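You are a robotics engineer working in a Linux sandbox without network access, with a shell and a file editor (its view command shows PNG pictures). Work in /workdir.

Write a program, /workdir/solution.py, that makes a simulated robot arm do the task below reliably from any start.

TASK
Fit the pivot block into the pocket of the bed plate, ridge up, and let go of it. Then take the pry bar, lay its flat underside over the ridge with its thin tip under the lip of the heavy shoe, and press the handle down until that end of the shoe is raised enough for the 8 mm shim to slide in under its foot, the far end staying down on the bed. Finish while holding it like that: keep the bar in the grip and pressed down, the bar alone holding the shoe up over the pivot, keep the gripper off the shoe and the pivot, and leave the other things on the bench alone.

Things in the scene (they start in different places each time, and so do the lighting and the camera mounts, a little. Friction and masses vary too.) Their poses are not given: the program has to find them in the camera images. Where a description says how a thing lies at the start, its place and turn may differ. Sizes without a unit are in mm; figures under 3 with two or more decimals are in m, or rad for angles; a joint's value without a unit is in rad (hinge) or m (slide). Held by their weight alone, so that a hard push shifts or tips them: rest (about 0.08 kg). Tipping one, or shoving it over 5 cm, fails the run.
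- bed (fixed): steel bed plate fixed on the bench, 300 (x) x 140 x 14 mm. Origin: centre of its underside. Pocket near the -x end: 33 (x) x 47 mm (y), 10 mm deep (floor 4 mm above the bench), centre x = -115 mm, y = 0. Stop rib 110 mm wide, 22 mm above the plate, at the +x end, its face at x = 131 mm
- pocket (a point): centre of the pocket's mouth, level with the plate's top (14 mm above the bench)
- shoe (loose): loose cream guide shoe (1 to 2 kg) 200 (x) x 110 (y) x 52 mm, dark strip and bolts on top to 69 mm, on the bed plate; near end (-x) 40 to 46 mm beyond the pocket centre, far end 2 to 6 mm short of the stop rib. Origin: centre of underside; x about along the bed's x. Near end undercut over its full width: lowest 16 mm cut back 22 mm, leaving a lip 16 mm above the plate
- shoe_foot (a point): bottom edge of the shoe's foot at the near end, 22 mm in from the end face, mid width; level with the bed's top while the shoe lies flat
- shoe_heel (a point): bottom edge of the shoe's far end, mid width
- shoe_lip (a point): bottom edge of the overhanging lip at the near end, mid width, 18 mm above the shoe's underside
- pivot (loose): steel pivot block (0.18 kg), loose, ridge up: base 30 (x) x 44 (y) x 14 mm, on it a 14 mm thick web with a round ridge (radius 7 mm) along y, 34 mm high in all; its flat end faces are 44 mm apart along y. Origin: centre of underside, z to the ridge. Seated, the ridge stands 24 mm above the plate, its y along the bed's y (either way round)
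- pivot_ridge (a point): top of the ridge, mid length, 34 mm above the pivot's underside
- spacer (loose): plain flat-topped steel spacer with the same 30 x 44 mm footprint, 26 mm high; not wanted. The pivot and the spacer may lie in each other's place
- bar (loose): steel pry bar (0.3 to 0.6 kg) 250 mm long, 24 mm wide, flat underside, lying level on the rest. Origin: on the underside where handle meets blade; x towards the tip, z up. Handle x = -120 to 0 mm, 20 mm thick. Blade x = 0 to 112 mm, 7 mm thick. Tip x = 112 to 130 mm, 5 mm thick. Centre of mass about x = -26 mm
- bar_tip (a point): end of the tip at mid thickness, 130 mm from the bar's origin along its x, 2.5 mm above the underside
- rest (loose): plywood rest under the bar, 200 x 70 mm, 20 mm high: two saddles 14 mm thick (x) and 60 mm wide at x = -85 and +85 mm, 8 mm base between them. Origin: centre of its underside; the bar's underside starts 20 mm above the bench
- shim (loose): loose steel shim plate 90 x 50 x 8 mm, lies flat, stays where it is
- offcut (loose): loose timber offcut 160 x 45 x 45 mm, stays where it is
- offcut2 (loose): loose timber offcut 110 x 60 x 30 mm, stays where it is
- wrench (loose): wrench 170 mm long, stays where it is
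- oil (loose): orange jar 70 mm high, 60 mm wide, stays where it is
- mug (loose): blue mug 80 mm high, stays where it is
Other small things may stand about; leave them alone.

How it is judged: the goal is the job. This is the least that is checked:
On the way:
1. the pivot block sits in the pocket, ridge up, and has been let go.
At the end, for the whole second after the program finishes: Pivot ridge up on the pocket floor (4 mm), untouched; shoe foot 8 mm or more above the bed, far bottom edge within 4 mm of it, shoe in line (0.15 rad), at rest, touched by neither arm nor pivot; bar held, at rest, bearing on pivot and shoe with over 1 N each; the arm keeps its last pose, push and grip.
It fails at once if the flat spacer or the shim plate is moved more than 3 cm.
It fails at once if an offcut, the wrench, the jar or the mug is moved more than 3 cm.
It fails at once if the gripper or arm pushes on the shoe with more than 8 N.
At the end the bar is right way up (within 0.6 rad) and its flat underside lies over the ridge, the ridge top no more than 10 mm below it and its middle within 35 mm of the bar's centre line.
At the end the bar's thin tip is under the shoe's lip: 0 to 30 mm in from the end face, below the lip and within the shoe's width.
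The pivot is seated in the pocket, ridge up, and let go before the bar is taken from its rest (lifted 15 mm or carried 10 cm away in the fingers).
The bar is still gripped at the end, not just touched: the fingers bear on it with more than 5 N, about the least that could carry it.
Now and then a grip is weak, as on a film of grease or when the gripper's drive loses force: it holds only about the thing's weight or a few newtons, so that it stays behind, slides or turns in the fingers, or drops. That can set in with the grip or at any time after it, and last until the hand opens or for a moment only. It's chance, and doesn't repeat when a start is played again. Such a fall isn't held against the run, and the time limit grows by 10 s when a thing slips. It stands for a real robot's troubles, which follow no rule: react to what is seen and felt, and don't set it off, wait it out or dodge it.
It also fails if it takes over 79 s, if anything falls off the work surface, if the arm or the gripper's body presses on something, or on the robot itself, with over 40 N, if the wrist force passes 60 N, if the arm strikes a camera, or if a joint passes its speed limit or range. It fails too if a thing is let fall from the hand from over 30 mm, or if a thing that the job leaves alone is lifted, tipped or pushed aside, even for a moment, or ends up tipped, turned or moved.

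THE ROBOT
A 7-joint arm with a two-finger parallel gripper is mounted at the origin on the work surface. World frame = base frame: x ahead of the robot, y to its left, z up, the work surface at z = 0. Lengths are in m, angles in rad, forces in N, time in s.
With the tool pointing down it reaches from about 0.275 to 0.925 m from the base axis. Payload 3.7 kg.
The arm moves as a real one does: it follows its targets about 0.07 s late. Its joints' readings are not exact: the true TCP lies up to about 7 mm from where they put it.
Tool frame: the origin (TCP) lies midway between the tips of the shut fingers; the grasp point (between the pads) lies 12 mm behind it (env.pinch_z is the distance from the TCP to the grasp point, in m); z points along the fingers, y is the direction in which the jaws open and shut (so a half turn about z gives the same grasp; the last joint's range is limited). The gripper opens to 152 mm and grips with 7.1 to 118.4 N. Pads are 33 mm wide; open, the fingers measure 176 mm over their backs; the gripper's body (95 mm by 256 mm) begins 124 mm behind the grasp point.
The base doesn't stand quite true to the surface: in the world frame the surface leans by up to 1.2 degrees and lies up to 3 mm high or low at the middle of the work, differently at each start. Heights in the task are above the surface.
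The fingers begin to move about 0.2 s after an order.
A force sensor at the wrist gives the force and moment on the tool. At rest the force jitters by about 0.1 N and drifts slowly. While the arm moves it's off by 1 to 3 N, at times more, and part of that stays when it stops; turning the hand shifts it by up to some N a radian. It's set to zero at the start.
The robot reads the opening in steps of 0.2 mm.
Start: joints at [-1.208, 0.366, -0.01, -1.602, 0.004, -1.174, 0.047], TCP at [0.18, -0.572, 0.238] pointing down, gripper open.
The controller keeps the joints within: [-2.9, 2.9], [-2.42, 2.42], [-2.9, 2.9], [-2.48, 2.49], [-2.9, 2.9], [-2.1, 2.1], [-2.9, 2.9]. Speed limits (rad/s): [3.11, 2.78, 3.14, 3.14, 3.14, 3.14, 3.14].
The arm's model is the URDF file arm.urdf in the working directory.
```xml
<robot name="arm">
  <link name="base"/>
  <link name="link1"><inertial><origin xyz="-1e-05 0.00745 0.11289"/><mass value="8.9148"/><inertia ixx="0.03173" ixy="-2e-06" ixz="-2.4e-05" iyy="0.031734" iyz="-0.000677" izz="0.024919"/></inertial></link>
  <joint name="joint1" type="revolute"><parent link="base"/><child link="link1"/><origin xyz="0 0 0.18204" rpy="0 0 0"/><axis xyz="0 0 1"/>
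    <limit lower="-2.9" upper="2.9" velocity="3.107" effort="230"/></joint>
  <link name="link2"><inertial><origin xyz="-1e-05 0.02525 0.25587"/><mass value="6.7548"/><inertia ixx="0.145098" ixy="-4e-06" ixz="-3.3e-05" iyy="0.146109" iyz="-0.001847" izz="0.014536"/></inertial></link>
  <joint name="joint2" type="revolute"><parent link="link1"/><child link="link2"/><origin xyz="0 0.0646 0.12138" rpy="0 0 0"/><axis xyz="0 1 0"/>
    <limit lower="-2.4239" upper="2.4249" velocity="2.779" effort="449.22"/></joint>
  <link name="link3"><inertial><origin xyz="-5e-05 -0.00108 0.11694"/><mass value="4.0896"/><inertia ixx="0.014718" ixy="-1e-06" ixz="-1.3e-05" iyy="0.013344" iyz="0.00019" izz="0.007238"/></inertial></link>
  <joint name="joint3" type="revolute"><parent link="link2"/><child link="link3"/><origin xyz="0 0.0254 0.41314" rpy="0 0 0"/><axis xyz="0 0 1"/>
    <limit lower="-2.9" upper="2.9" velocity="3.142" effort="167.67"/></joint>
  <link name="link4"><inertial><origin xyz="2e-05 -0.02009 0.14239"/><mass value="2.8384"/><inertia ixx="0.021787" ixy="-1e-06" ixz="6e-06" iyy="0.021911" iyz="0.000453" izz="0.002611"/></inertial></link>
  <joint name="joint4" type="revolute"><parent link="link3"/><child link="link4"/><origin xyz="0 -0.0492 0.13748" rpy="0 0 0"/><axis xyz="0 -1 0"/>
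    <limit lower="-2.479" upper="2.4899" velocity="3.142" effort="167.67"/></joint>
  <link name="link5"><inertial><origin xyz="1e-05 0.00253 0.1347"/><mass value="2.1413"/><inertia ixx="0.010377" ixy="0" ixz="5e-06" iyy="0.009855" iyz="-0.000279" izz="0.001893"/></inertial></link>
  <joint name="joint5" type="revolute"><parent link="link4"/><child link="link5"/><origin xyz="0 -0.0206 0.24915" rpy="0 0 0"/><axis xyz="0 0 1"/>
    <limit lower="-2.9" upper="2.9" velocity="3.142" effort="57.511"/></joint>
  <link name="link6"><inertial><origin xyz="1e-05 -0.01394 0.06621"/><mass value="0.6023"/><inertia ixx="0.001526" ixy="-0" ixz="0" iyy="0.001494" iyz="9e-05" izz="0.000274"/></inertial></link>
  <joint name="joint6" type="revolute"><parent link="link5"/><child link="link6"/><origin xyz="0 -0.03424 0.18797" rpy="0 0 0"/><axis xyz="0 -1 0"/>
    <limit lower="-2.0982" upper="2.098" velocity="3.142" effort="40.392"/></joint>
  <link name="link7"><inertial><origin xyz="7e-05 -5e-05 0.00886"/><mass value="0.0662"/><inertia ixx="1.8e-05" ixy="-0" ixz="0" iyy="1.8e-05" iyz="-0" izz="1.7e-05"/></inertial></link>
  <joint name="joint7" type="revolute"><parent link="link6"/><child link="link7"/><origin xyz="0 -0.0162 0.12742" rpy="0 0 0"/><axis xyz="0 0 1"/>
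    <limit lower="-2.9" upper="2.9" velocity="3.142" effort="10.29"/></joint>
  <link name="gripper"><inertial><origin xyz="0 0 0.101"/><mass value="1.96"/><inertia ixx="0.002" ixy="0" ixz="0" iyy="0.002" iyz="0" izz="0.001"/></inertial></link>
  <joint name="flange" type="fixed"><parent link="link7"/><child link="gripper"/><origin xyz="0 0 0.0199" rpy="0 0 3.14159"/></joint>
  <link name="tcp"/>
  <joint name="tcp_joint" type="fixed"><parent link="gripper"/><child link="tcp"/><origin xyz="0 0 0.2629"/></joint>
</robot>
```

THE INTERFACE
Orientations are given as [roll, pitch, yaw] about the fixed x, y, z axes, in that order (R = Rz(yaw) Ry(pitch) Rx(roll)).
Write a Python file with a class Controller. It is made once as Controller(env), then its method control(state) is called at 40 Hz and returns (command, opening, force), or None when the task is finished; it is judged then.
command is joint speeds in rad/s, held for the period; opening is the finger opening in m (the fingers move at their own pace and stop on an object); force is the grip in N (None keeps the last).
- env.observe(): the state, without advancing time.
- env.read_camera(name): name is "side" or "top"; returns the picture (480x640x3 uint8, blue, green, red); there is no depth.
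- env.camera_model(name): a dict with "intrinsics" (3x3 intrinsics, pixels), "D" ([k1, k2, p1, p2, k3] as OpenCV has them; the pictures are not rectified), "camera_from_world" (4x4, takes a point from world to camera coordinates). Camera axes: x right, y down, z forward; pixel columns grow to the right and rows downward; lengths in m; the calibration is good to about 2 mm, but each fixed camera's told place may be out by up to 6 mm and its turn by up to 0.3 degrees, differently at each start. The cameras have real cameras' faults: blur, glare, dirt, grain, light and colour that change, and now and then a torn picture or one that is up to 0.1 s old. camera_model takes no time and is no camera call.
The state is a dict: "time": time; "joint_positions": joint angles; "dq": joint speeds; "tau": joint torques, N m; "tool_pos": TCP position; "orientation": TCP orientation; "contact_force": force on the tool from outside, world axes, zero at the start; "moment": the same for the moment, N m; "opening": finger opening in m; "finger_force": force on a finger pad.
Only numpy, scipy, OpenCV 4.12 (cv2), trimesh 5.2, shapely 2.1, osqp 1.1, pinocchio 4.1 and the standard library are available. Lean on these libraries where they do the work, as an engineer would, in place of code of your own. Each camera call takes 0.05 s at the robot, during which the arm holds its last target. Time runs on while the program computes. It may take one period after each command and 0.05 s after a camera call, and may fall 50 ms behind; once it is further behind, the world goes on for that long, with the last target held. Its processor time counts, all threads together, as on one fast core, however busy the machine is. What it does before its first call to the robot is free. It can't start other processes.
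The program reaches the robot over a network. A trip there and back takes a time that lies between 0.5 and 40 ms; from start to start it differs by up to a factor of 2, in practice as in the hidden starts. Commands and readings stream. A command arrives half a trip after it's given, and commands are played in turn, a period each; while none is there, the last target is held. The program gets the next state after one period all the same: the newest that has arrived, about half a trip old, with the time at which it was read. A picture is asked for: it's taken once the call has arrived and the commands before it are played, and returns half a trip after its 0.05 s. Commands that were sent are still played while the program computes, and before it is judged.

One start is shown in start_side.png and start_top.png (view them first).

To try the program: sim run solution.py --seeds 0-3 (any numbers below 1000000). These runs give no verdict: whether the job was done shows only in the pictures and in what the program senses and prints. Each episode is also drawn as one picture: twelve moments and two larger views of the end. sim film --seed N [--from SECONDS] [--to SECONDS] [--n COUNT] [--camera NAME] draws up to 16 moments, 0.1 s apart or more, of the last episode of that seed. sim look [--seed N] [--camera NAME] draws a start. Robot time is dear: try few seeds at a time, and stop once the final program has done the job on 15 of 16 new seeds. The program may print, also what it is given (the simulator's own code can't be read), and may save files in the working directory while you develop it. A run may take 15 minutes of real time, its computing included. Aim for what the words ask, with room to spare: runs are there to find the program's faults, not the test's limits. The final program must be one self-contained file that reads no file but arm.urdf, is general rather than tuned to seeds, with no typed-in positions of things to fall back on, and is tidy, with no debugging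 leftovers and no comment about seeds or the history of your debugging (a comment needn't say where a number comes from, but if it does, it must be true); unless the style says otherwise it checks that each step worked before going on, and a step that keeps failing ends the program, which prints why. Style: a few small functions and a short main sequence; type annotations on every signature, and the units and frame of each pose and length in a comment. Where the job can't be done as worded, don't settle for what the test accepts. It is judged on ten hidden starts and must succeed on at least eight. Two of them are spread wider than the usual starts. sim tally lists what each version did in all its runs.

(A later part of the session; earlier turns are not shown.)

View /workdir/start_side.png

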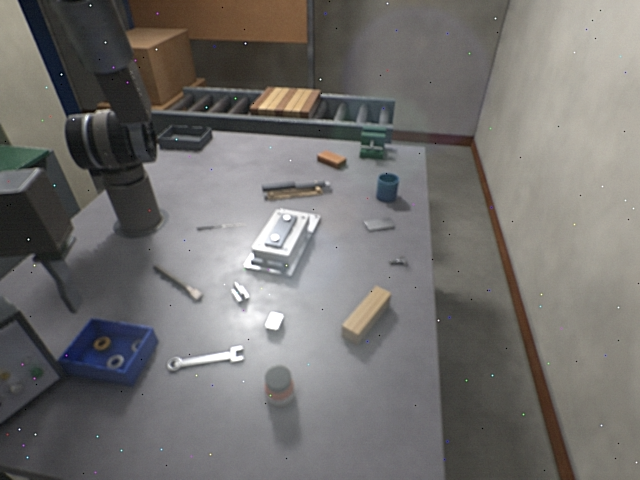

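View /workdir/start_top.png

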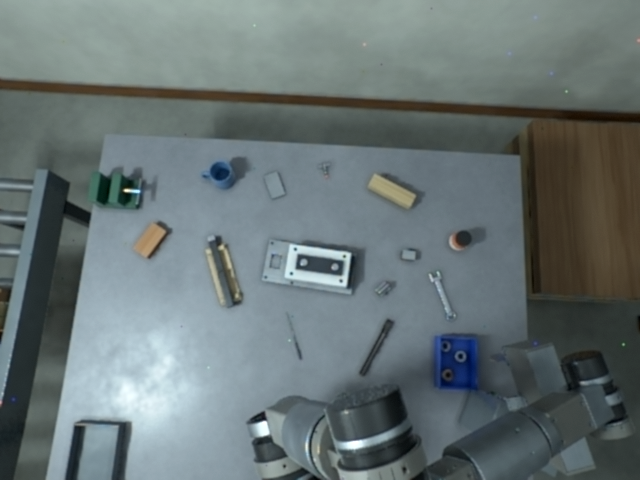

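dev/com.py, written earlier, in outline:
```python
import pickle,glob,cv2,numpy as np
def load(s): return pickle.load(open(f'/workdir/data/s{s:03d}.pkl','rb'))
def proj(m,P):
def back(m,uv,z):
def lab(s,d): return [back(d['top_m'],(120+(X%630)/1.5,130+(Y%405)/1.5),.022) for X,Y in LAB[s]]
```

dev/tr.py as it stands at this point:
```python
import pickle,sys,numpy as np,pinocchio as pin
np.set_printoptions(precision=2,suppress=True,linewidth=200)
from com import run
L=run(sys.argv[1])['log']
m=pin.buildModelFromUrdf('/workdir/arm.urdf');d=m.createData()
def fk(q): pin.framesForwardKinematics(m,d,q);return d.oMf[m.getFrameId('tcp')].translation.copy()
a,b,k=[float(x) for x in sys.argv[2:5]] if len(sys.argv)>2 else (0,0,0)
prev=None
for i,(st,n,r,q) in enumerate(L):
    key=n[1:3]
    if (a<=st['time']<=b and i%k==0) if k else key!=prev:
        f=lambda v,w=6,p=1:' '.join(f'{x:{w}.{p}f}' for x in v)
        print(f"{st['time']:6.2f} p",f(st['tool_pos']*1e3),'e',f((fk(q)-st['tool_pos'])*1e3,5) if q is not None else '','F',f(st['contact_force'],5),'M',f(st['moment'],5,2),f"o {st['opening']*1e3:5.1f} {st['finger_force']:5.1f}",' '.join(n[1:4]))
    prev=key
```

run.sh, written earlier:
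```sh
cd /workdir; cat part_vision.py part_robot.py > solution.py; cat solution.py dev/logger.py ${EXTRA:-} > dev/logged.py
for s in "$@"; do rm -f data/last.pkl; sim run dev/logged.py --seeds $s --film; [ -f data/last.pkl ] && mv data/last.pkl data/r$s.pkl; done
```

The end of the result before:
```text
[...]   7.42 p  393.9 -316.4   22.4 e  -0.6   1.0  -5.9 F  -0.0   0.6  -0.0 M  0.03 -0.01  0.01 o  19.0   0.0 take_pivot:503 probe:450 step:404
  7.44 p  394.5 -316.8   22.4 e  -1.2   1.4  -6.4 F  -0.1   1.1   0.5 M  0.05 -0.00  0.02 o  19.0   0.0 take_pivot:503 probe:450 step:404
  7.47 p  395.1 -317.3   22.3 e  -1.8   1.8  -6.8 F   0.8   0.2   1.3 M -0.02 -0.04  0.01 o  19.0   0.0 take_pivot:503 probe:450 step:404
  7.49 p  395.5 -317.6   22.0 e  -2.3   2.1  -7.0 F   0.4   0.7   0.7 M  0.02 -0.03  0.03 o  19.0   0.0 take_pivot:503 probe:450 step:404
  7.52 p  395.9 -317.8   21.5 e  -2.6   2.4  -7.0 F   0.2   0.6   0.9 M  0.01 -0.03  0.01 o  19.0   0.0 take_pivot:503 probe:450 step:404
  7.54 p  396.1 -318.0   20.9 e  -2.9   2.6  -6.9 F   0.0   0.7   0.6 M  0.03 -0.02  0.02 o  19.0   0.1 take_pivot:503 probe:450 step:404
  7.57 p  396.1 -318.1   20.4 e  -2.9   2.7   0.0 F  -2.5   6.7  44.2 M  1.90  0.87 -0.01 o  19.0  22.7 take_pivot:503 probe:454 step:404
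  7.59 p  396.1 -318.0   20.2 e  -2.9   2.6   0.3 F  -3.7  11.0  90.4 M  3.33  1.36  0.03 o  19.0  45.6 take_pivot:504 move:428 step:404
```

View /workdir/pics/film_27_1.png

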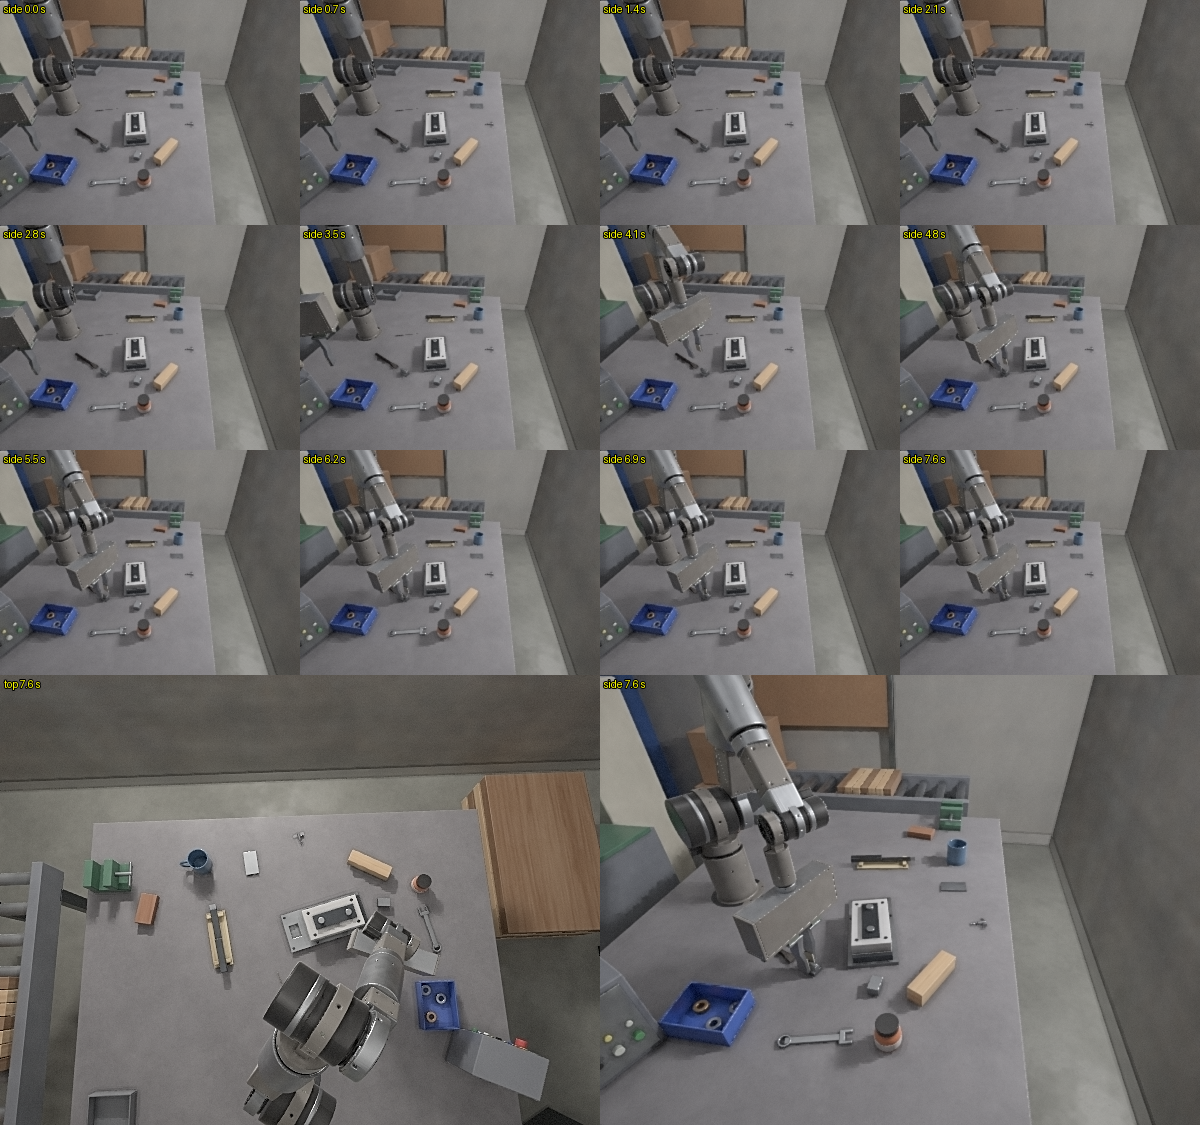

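```bash
cd /workdir; cat > dev/id.py <<'E'

def job(env, arm):
    yield from arm.move(shift(z=0.05) * arm.pose())
    arm.opening=0.0
    P=shift(.36,.1,.08)*turn('z',0.)
    yield from arm.move(shift(z=.1)*P); yield from arm.move(P)
    yield from arm.wait(1.)
    def ramp(d,v,T):
        s=arm.pose()
        for t in np.arange(0,T,DT): yield from arm.step(shift(*d*v*(t+DT))*s)
    for d,v,T in((Z,.005,1.5),(-Z,.005,1.5),(Z,.02,.8),(-Z,.02,.8),(X,.01,1.),(-X,.01,1.),(Y,.01,1.),(-Y,.01,1.)):
        yield from ramp(d,v,T); yield from arm.wait(.8)
    yield from arm.move(shift(z=-.066)*P)
    s=arm.pose();b=yield from arm.wait(.4)
    for t in np.arange(0,6,DT):
        yield from arm.step(shift(z=-.005*t)*s)
        if arm.state['contact_force'][2]-b[2]>3:break
    yield from arm.wait(.3)
    yield from ramp(Z,.005,1.)
E
EXTRA=dev/id.py bash dev/run.sh 1
cat > dev/pl.py <<'E'
import cv2,numpy as np
def plot(t,rows,f='/workdir/pics/a.png',W=1900,H=220):
    out=[]
    for name,ys in rows:
        im=np.full((H,W,3),255,np.uint8);ys=np.array(ys,float).reshape(-1,len(t));lo,hi=np.nanmin(ys),np.nanmax(ys)
        for s in np.arange(np.ceil(t[0]),t[-1]):
            x=int((s-t[0])/(t[-1]-t[0])*W);cv2.line(im,(x,0),(x,H),(220,220,220));cv2.putText(im,str(int(s)),(x,H-3),0,.4,0)
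        Y=lambda y:(H-10-(y-lo)/(hi-lo+1e-9)*(H-20))
        cv2.line(im,(0,int(Y(0))),(W,int(Y(0))),(200,200,200))
        for y,c in zip(ys,[(0,0,255),(0,150,0),(255,0,0),(0,0,0),(200,0,200),(0,160,200),(150,150,0)]):
            cv2.polylines(im,[np.c_[(t-t[0])/(t[-1]-t[0])*W,Y(y)].astype(np.int32)],False,c,1,cv2.LINE_AA)
        cv2.putText(im,f'{name} [{lo:.2f},{hi:.2f}]',(5,15),0,.55,0);out.append(im)
    cv2.imwrite(f,np.vstack(out))
E
cat > dev/p1.py <<'E'
from com import *;from pl import *
L=[l for l in run(1)['log'] if l[3] is not None and 2.6<l[0]['time']<18.8]
t=np.array([l[0]['time'] for l in L]);g=lambda k:np.array([l[0][k] for l in L]);q=g('joint_positions');r=np.array([l[3] for l in L]);tau=g('tau')
rows=[]
for j in(0,1,3,5):rows+=[(f'q{j+1} mrad',[(r[:,j]-r[20,j])*1e3,(q[:,j]-r[20,j])*1e3]),('tau',tau[:,j]-tau[20,j])]
plot(t,rows,H=200)
E
python3 dev/p1.py; python3 dev/tr.py 1 19 40 1 | cut -c1-110| tail -70
```

View /workdir/pics/a.png

```text
seed 1: ran (23.8 s)
  peaks (forces smoothed over 0.04 s; joint_speed as a share of its limit): {'wrist_N': 29.55, 'joint_speed': 0.71}
seed 1 drawn, picture: /workdir/pics/film_29_1.png
1 run
 20.77 p  360.8  100.2    8.1 e  -0.8  -0.2  -0.8 F   0.3   0.8   0.3 M  0.04 -0.04  0.01 o   0.5   0.0 step:4
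 20.80 p  360.8  100.2    8.0 e  -0.8  -0.2  -0.8 F   0.4   0.5   0.1 M  0.04 -0.02  0.01 o   0.5   0.0 step:4
 20.82 p  360.8  100.2    7.8 e  -0.8  -0.2  -0.8 F   0.3   0.8   0.3 M  0.06 -0.02  0.00 o   0.5   0.0 step:4
 20.85 p  360.8  100.2    7.7 e  -0.8  -0.2  -0.8 F   0.2   0.7   0.1 M  0.04 -0.01  0.02 o   0.5   0.0 step:4
 20.88 p  360.8  100.2    7.6 e  -0.8  -0.2  -0.8 F   0.1   0.5  -0.1 M  0.04 -0.01  0.01 o   0.5   0.0 step:4
 20.90 p  360.8  100.2    7.5 e  -0.8  -0.2  -0.8 F   0.4   0.2  -0.1 M  0.04 -0.03  0.01 o   0.5   0.0 step:4
 20.93 p  360.8  100.2    7.3 e  -0.8  -0.2  -0.8 F   0.4   0.6   0.1 M  0.04 -0.01  0.01 o   0.5   0.0 step:4
 20.95 p  360.8  100.2    7.2 e  -0.8  -0.2  -0.8 F   0.5   0.1  -0.1 M -0.02 -0.05  0.04 o   0.5   0.0 step:4
 20.98 p  360.8  100.3    7.1 e  -0.8  -0.3  -0.8 F   0.5   1.0   0.1 M  0.08 -0.01  0.01 o   0.5   0.0 step:4
 21.00 p  360.7  100.4    6.9 e  -0.7  -0.4  -0.8 F   0.4   1.0   0.3 M  0.05 -0.02  0.01 o   0.5   0.0 step:4
 21.02 p  360.7  100.4    6.8 e  -0.7  -0.4  -0.8 F   0.4   0.9   0.1 M  0.05 -0.03  0.00 o   0.5   0.0 step:4
 21.05 p  360.7  100.4    6.7 e  -0.7  -0.4  -0.8 F   0.5   0.8   0.2 M  0.04 -0.02  0.02 o   0.5   0.0 step:4
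 21.07 p  360.7  100.4    6.6 e  -0.7  -0.4  -0.8 F   0.2   0.7   0.2 M  0.04 -0.04  0.00 o   0.5   0.0 step:4
 21.10 p  360.7  100.4    6.4 e  -0.7  -0.4  -0.8 F   0.5   0.7   0.2 M  0.06 -0.02  0.00 o   0.5   0.0 step:4
 21.12 p  360.7  100.4    6.3 e  -0.7  -0.4  -0.8 F   0.4   0.9   0.1 M  0.05 -0.03  0.02 o   0.5   0.0 step:4
 21.15 p  360.7  100.4    6.2 e  -0.7  -0.4  -0.8 F   0.5   0.7  -0.4 M  0.05 -0.02  0.02 o   0.5   0.0 step:4
 21.18 p  360.7  100.4    6.0 e  -0.7  -0.4  -0.8 F   0.7   1.1   0.7 M  0.07 -0.01  0.02 o   0.5   0.5 step:4
 21.20 p  360.7  100.4    6.0 e  -0.7  -0.4  -0.7 F  -0.5   1.7  15.9 M  0.27  0.53  0.01 o   0.5   8.0 wait:4
 21.23 p  360.7  100.4    5.9 e  -0.7  -0.4  -0.7 F  -1.3   2.1  27.3 M  0.45  0.90  0.01 o   0.5  13.8 wait:4
 21.25 p  360.7  100.4    5.9 e  -0.7  -0.4  -0.7 F  -1.0   2.3  29.5 M  0.48  0.94 -0.00 o   0.5  14.7 wait:4
 21.27 p  360.7  100.4    5.9 e  -0.7  -0.4  -0.7 F  -1.2   2.4  29.7 M  0.46  0.92 -0.00 o   0.5  14.7 wait:4
 21.30 p  360.7  100.4    5.9 e  -0.7  -0.4  -0.7 F  -1.4   2.3  29.5 M  0.49  0.92 -0.02 o   0.5  14.7 wait:4
 21.32 p  360.7  100.4    5.9 e  -0.7  -0.4  -0.7 F  -1.3   2.3  29.5 M  0.49  0.93 -0.01 o   0.5  14.7 wait:4
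 21.35 p  360.7  100.4    5.9 e  -0.7  -0.4  -0.7 F  -1.4   2.4  29.4 M  0.49  0.92  0.00 o   0.5  14.7 wait:4
 21.38 p  360.7  100.4    5.9 e  -0.7  -0.4  -0.7 F  -1.3   2.2  29.4 M  0.48  0.92 -0.01 o   0.5  14.7 wait:4
 21.40 p  360.7  100.4    5.9 e  -0.7  -0.4  -0.7 F  -1.2   2.6  29.3 M  0.48  0.91 -0.01 o   0.5  14.7 wait:4
 21.43 p  360.7  100.4    5.9 e  -0.7  -0.4  -0.7 F  -1.2   2.3  29.6 M  0.48  0.92  0.01 o   0.5  14.7 wait:4
 21.45 p  360.7  100.4    5.9 e  -0.7  -0.4  -0.7 F  -1.4   2.4  29.5 M  0.49  0.92 -0.00 o   0.5  14.7 wait:4
 21.48 p  360.7  100.4    5.9 e  -0.7  -0.4  -0.7 F  -1.2   2.6  29.7 M  0.48  0.91 -0.01 o   0.5  14.7 wait:4
 21.50 p  360.7  100.4    5.9 e  -0.7  -0.4  -0.6 F  -1.5   2.3  29.8 M  0.49  0.92 -0.01 o   0.5  14.7 ramp:6
 21.52 p  360.7  100.4    5.9 e  -0.7  -0.4  -0.4 F  -1.2   2.3  29.6 M  0.49  0.93 -0.00 o   0.5  14.7 ramp:6
 21.55 p  360.7  100.4    5.9 e  -0.7  -0.4  -0.3 F  -1.3   2.6  29.6 M  0.49  0.92  0.00 o   0.5  14.7 ramp:6
 21.57 p  360.7  100.4    5.9 e  -0.7  -0.4  -0.2 F  -1.5   2.3  29.4 M  0.50  0.93 -0.02 o   0.5  14.7 ramp:6
 21.60 p  360.7  100.4    5.9 e  -0.7  -0.4  -0.1 F  -1.4   2.2  29.3 M  0.49  0.92 -0.02 o   0.5  14.7 ramp:6
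 21.62 p  360.7  100.4    5.9 e  -0.7  -0.4   0.1 F  -1.3   2.2  29.3 M  0.50  0.91 -0.01 o   0.5  14.7 ramp:6
 21.65 p  360.7  100.4    5.9 e  -0.7  -0.4   0.2 F  -1.4   2.5  29.5 M  0.49  0.92 -0.01 o   0.5  14.7 ramp:6
 21.68 p  360.7  100.4    5.9 e  -0.7  -0.4   0.3 F  -1.3   2.3  29.4 M  0.48  0.92 -0.01 o   0.5  14.7 ramp:6
 21.70 p  360.7  100.4    5.9 e  -0.7  -0.4   0.4 F  -1.3   2.2  29.6 M  0.49  0.92 -0.00 o   0.5  14.7 ramp:6
 21.73 p  360.7  100.4    5.9 e  -0.7  -0.4   0.6 F  -1.5   2.1  29.6 M  0.49  0.91 -0.01 o   0.5  14.7 ramp:6
 21.75 p  360.7  100.4    5.9 e  -0.7  -0.4   0.7 F  -1.2   2.4  29.6 M  0.49  0.92 -0.01 o   0.5  14.7 ramp:6
 21.77 p  360.7  100.4    5.9 e  -0.7  -0.4   0.8 F  -1.3   2.2  29.4 M  0.48  0.91 -0.01 o   0.5  14.7 ramp:6
 21.80 p  360.7  100.4    5.9 e  -0.7  -0.4   0.9 F  -1.4   2.3  29.7 M  0.49  0.92  0.00 o   0.5  14.7 ramp:6
 21.82 p  360.7  100.4    5.9 e  -0.7  -0.4   1.1 F  -1.2   2.4  29.6 M  0.48  0.90 -0.01 o   0.5  14.7 ramp:6
 21.85 p  360.7  100.4    5.9 e  -0.7  -0.4   1.2 F  -1.3   2.3  29.5 M  0.48  0.92 -0.00 o   0.5  14.7 ramp:6
 21.88 p  360.7  100.4    5.9 e  -0.7  -0.4   1.3 F  -1.2   2.2  29.4 M  0.49  0.91 -0.02 o   0.5  14.7 ramp:6
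 21.90 p  360.7  100.4    5.9 e  -0.7  -0.4   1.4 F  -1.0   2.6  29.6 M  0.48  0.92 -0.01 o   0.5  14.7 ramp:6
 21.93 p  360.7  100.4    5.9 e  -0.7  -0.4   1.6 F  -1.3   2.1  29.3 M  0.50  0.93 -0.01 o   0.5  14.7 ramp:6
 21.95 p  360.7  100.4    5.9 e  -0.7  -0.4   1.7 F  -1.1   2.3  29.4 M  0.48  0.92  0.01 o   0.5  14.7 ramp:6
 21.98 p  360.7  100.4    5.9 e  -0.7  -0.4   1.8 F  -1.3   2.4  29.4 M  0.47  0.92 -0.01 o   0.5  14.7 ramp:6
 22.00 p  360.7  100.4    5.9 e  -0.7  -0.4   1.9 F  -1.2   2.2  29.7 M  0.48  0.92  0.00 o   0.5  14.7 ramp:6
 22.02 p  360.7  100.4    5.9 e  -0.7  -0.4   2.1 F  -1.4   2.3  29.7 M  0.51  0.90 -0.01 o   0.5  14.7 ramp:6
 22.05 p  360.7  100.4    5.9 e  -0.7  -0.4   2.2 F  -1.1   2.1  29.4 M  0.50  0.92  0.00 o   0.5  14.7 ramp:6
 22.07 p  360.7  100.4    5.9 e  -0.7  -0.4   2.3 F  -1.3   2.3  29.6 M  0.50  0.92 -0.00 o   0.5  14.7 ramp:6
 22.10 p  360.7  100.4    5.9 e  -0.7  -0.4   2.4 F  -1.2   2.3  29.5 M  0.47  0.93 -0.01 o   0.5  14.7 ramp:6
 22.12 p  360.7  100.4    5.9 e  -0.7  -0.4   2.6 F  -1.5   2.3  29.5 M  0.48  0.91 -0.01 o   0.5  14.7 ramp:6
 22.15 p  360.7  100.4    5.9 e  -0.7  -0.4   2.7 F  -0.9   2.5  29.2 M  0.54  0.76  0.00 o   0.5  14.5 ramp:6
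 22.18 p  360.7  100.4    6.0 e  -0.7  -0.4   2.8 F   0.9   2.7  26.5 M  0.61  0.27  0.00 o   0.5  13.3 ramp:6
 22.20 p  360.7  100.4    5.9 e  -0.7  -0.4   2.9 F   0.9   2.5  26.4 M  0.59  0.24 -0.01 o   0.5  13.0 ramp:6
 22.23 p  360.7  100.4    5.9 e  -0.7  -0.4   3.1 F   1.2   2.5  26.4 M  0.60  0.25 -0.01 o   0.5  13.1 ramp:6
 22.25 p  360.7  100.4    6.0 e  -0.7  -0.4   3.2 F   1.0   2.9  26.3 M  0.61  0.26 -0.01 o   0.5  13.1 ramp:6
 22.27 p  360.7  100.4    5.9 e  -0.7  -0.4   3.3 F   2.1   2.7  25.2 M  0.66 -0.04 -0.02 o   0.5  12.5 ramp:6
 22.30 p  360.7  100.4    6.0 e  -0.7  -0.4   3.4 F   2.9   3.2  23.8 M  0.72 -0.32 -0.03 o   0.5  11.8 ramp:6
 22.32 p  360.7  100.4    6.0 e  -0.7  -0.4   3.5 F   2.8   3.3  23.0 M  0.71 -0.33 -0.03 o   0.5  11.7 ramp:6
 22.35 p  360.7  100.4    5.9 e  -0.7  -0.4   3.7 F   3.0   3.0  23.6 M  0.70 -0.33 -0.00 o   0.5  11.7 ramp:6
 22.38 p  360.7  100.4    6.0 e  -0.7  -0.4   3.8 F   2.8   2.8  23.6 M  0.72 -0.34 -0.02 o   0.5  11.7 ramp:6
 22.40 p  360.7  100.4    6.0 e  -0.7  -0.4   3.9 F   3.9   3.5  21.5 M  0.78 -0.70 -0.02 o   0.5  10.7 ramp:6
 22.43 p  360.7  100.4    6.0 e  -0.7  -0.4   4.0 F   4.8   3.5  20.5 M  0.80 -0.89 -0.03 o   0.5  10.4 ramp:6
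 22.45 p  360.7  100.4    6.0 e  -0.7  -0.4   4.2 F   4.9   3.4  20.6 M  0.82 -0.91 -0.03 o   0.5  10.4 ramp:6
 22.48 p  360.7  100.4    6.0 e  -0.7  -0.4   4.3 F   5.0   3.6  20.0 M  0.79 -0.94 -0.00 o   0.5  10.0 ramp:6
 22.50 p  360.7  100.4    6.0 e  F   4.9   2.8   9.7 M  0.63 -1.17 -0.02 o   0.5   4.8
```

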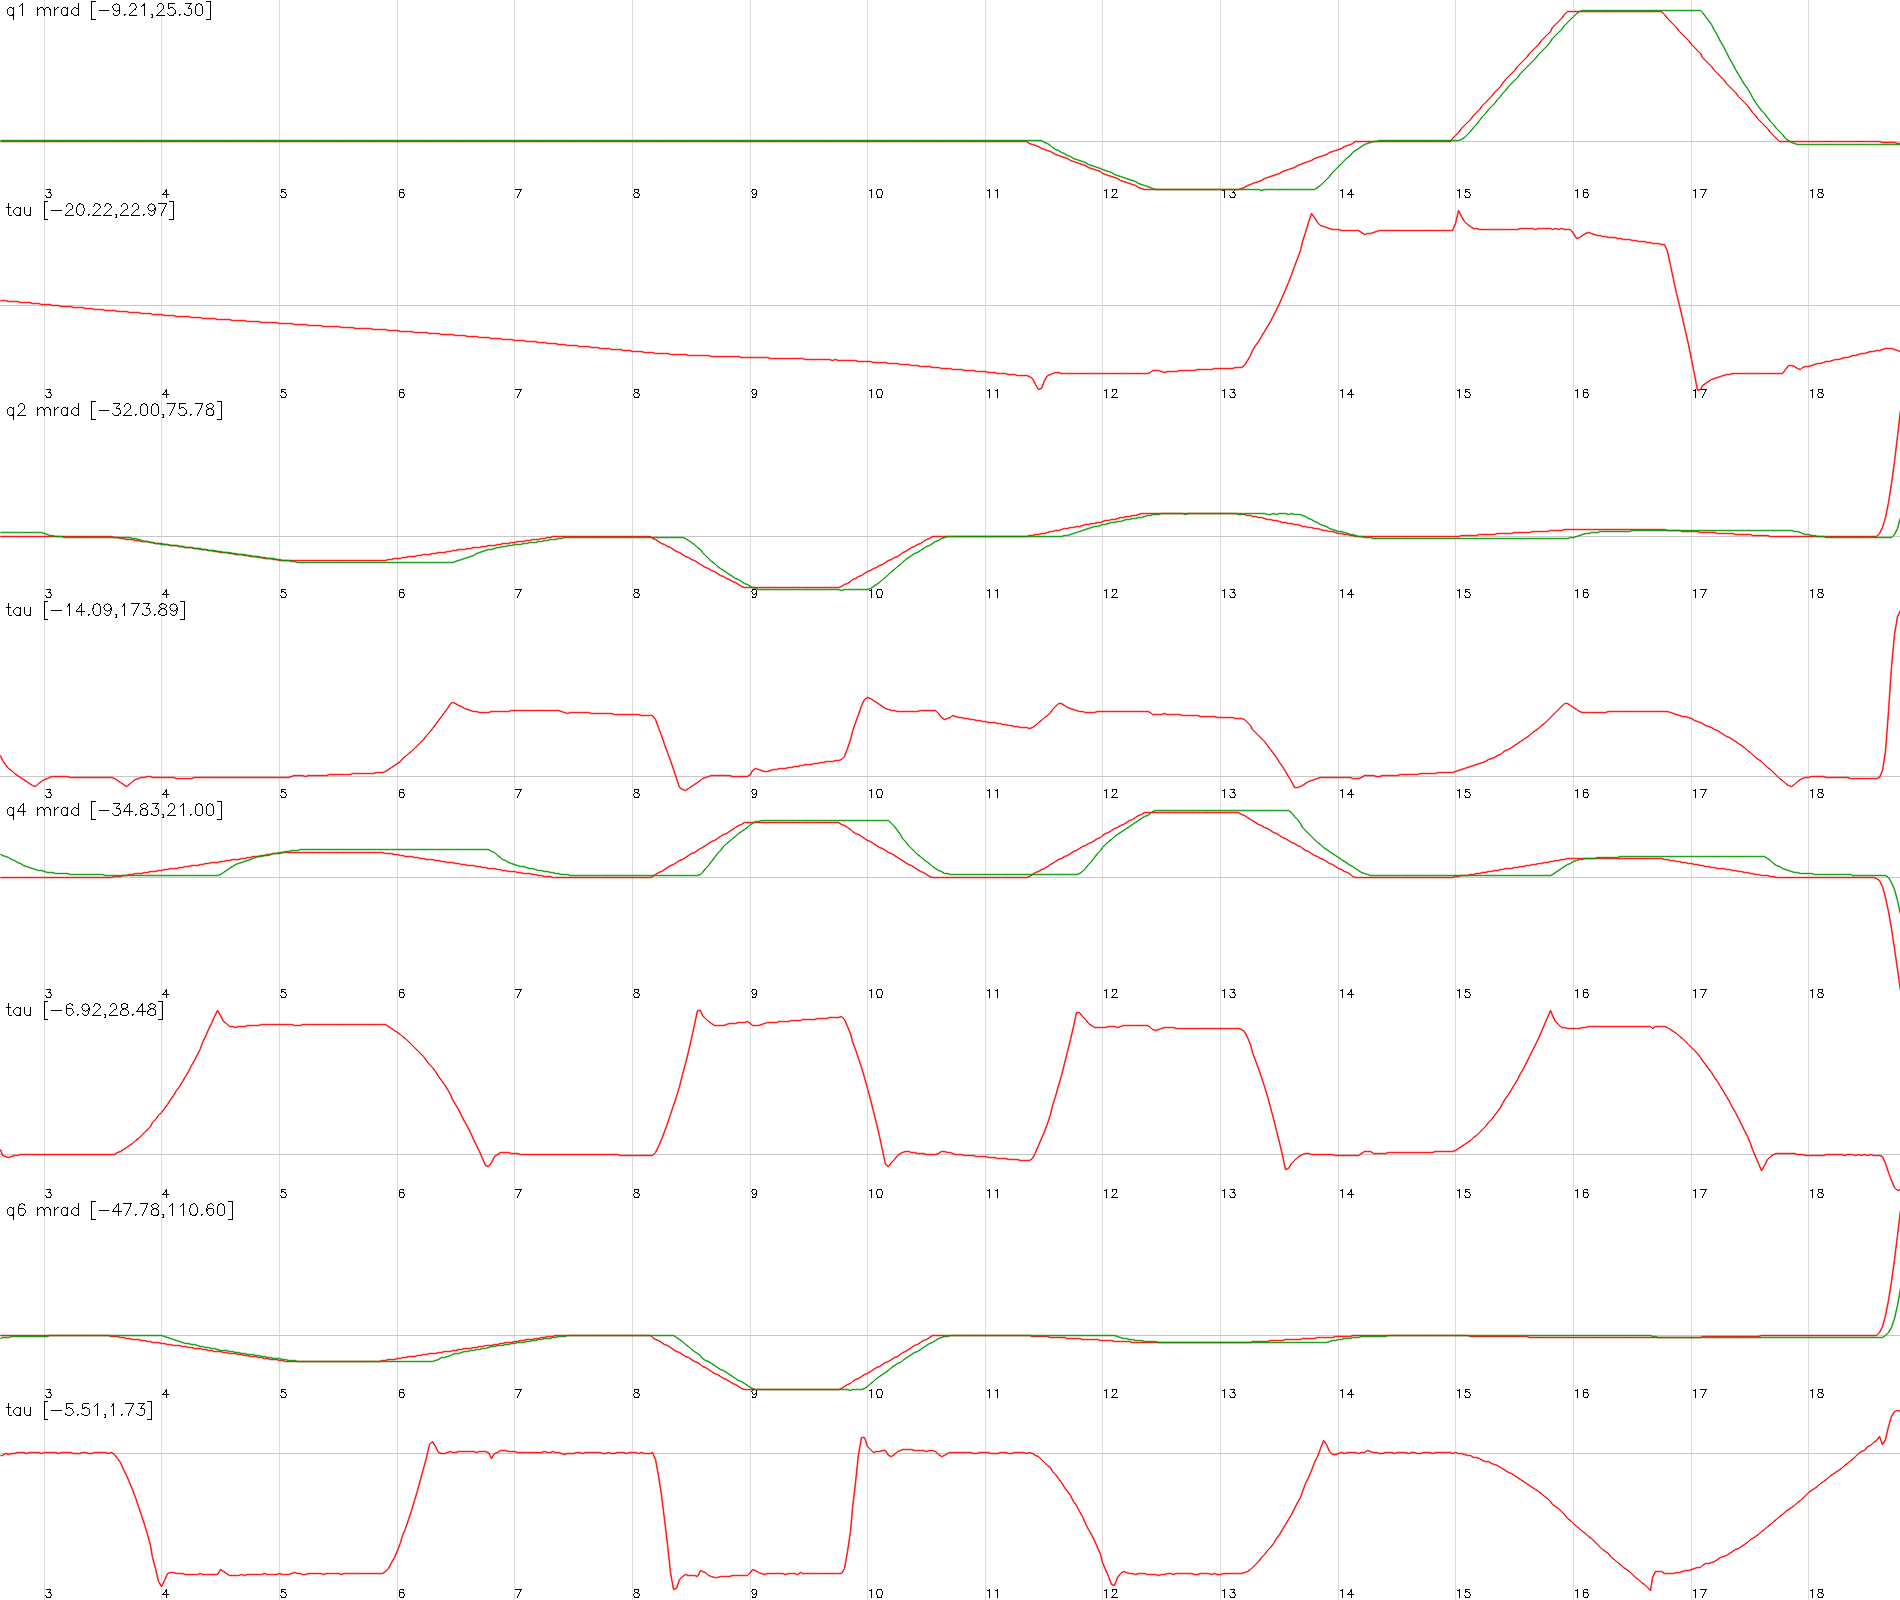

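```bash
cd /workdir; cat > dev/id2.py <<'E'

def job(env, arm):
    yield from arm.move(shift(z=0.05) * arm.pose())
    arm.opening=0.0
    P=shift(.55,.1,.2)*turn('z',0.)
    yield from arm.move(P)
    yield from arm.wait(.7)
    for v,T in((.015,1.3),(-.015,1.3),(.08,.6),(-.08,.6)):
        for t in np.arange(0,T,DT):
            dq=np.full(7,v);arm.q=arm.q+dq*DT;self=arm
            yield from arm.raw(dq)
        yield from arm.wait(.5)
def raw(self,dq):
    self.state=yield dq,0.,20.
Arm.raw=raw
E
cp data/r1.pkl data/rid1.pkl; EXTRA=dev/id2.py bash dev/run.sh 2 3 | grep seed; mv data/r2.pkl data/rid2.pkl;  mv data/r3.pkl data/rid3.pkl
cat > dev/p2.py <<'E'
from com import *;from pl import *
import pinocchio as pin
from scipy.signal import lfilter
np.set_printoptions(precision=3,suppress=True,linewidth=200)
m=pin.buildModelFromUrdf('arm.urdf');dd=m.createData()
for name in('id2','id3'):
  L=[l for l in run(name)['log'] if l[3] is not None]
  t=np.array([l[0]['time'] for l in L]);g=lambda k:np.array([l[0][k] for l in L]);q=g('joint_positions');dq=g('dq');r=np.array([l[3] for l in L])
  tau=g('tau')-np.array([pin.computeGeneralizedGravity(m,dd,x).copy() for x in q]);w=t>t[-1]-6.2
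  print(name,t[:6],'M',np.diag(pin.crba(m,dd,q[-1])))
  rows=[]
  for j in range(7):
    best=[]
    for delay in np.arange(0,.12,.005):
      for T in (1e-4,.01,.02,.035,.05,.07):
        tt=np.arange(t[0],t[-1],.001);rr=np.interp(tt-delay,t,r[:,j]);a=np.exp(-.001/T);rr=lfilter([1-a],[1,-a],rr-rr[0])+rr[0]
        e=np.interp(t,tt,rr)-q[:,j];v=np.interp(t,tt,np.gradient(rr,tt));I=np.r_[0,np.cumsum((e[1:]+e[:-1])/2*np.diff(t))]
        A=np.c_[e,I,v,dq[:,j],t,np.ones_like(t)][w];x=np.linalg.lstsq(A,tau[w,j],rcond=None)[0]
        best.append((np.std(A@x-tau[w,j]),delay,T,x))
    e,delay,T,x=min(best,key=lambda k:k[0])
    mv=lambda s,lo,hi:np.median(tau[w&(s*dq[:,j]>lo)&(s*dq[:,j]<hi),j])
    print(j+1,round(e,3),round(delay,3),T,x[:4].round(1),'Ti',round(x[0]/x[1],3),'offs',round(x[4]/x[1]*1e3,2),'fric',np.array([mv(1,.012,.03),mv(-1,.012,.03),mv(1,.06,.2),mv(-1,.06,.2)]).round(2),'max',tau[w,j].max().round(2),tau[w,j].min().round(2))
    rows.append((f'{j+1}',[tau[w,j]]))
plot(t[w],rows,H=150)
E
python3 dev/p2.py
```

```text
seed 2: ran (9.95 s)
seed 2 drawn, picture: /workdir/pics/film_30_2.png
seed 3: ran (9.95 s)
seed 3 drawn, picture: /workdir/pics/film_31_3.png
id2 [0.    0.025 0.05  0.075 0.1   0.125] M [1.979 4.284 1.109 1.265 0.106 0.128 0.001]
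1 0.544 0.045 0.035 [ 3454.3 12328.    292.7  -326.6] Ti 0.28 offs -0.07 fric [ 16.83 -17.74  17.27 -18.14] max 25.31 -27.03
2 0.798 0.035 0.05 [ 6412.4 25581.4   464.2  -494.3] Ti 0.251 offs -0.66 fric [ 36.04 -37.13  35.46 -36.88] max 56.19 -58.56
3 0.236 0.035 0.05 [2386.6 9471.9  117.8 -128.3] Ti 0.252 offs -0.11 fric [  9.6  -10.33  10.23 -10.9 ] max 16.63 -17.5
4 0.208 0.035 0.05 [2397.1 9493.7  112.3 -123.6] Ti 0.252 offs 0.77 fric [ 12.85 -13.3   13.18 -13.71] max 17.61 -17.86
5 0.042 0.035 0.05 [ 820.1 3251.4   18.   -21.6] Ti 0.252 offs -0.13 fric [ 4.07 -4.15  4.14 -4.2 ] max 5.21 -5.43
6 0.036 0.035 0.05 [ 572.7 2274.5   14.7  -17. ] Ti 0.252 offs -0.02 fric [ 2.34 -2.54  2.37 -2.59] max 3.37 -3.51
7 0.018 0.035 0.05 [ 398.8 1565.2    2.4   -4. ] Ti 0.255 offs -0.01 fric [ 0.78 -0.78  0.8  -0.8 ] max 1.0 -1.01
id3 [0.    0.025 0.05  0.075 0.1   0.125] M [1.979 4.284 1.109 1.265 0.106 0.128 0.001]
1 0.557 0.045 0.035 [ 3432.9 12315.9   292.4  -325.1] Ti 0.279 offs -0.08 fric [ 17.52 -17.02  17.93 -17.43] max 26.05 -26.18
2 0.819 0.035 0.05 [ 6421.1 25624.3   462.4  -493.6] Ti 0.251 offs -0.67 fric [ 35.31 -37.98  34.75 -37.68] max 55.4 -59.77
3 0.236 0.035 0.05 [2382.4 9475.   116.7 -127.2] Ti 0.251 offs -0.12 fric [  9.82 -10.09  10.45 -10.69] max 16.82 -17.26
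4 0.205 0.035 0.05 [2401.4 9493.4  112.  -123.7] Ti 0.253 offs 0.76 fric [ 12.6  -13.52  12.93 -13.93] max 17.36 -18.07
5 0.041 0.035 0.05 [ 818.9 3249.8   18.1  -21.6] Ti 0.252 offs -0.16 fric [ 4.13 -4.08  4.21 -4.14] max 5.26 -5.34
6 0.036 0.035 0.05 [ 574.  2280.    14.7  -17.1] Ti 0.252 offs -0.02 fric [ 2.28 -2.61  2.3  -2.66] max 3.29 -3.59
7 0.017 0.035 0.05 [ 399.9 1559.7    2.3   -3.9] Ti 0.256 offs -0.01 fric [ 0.78 -0.78  0.79 -0.8 ] max 1.0 -1.01
```

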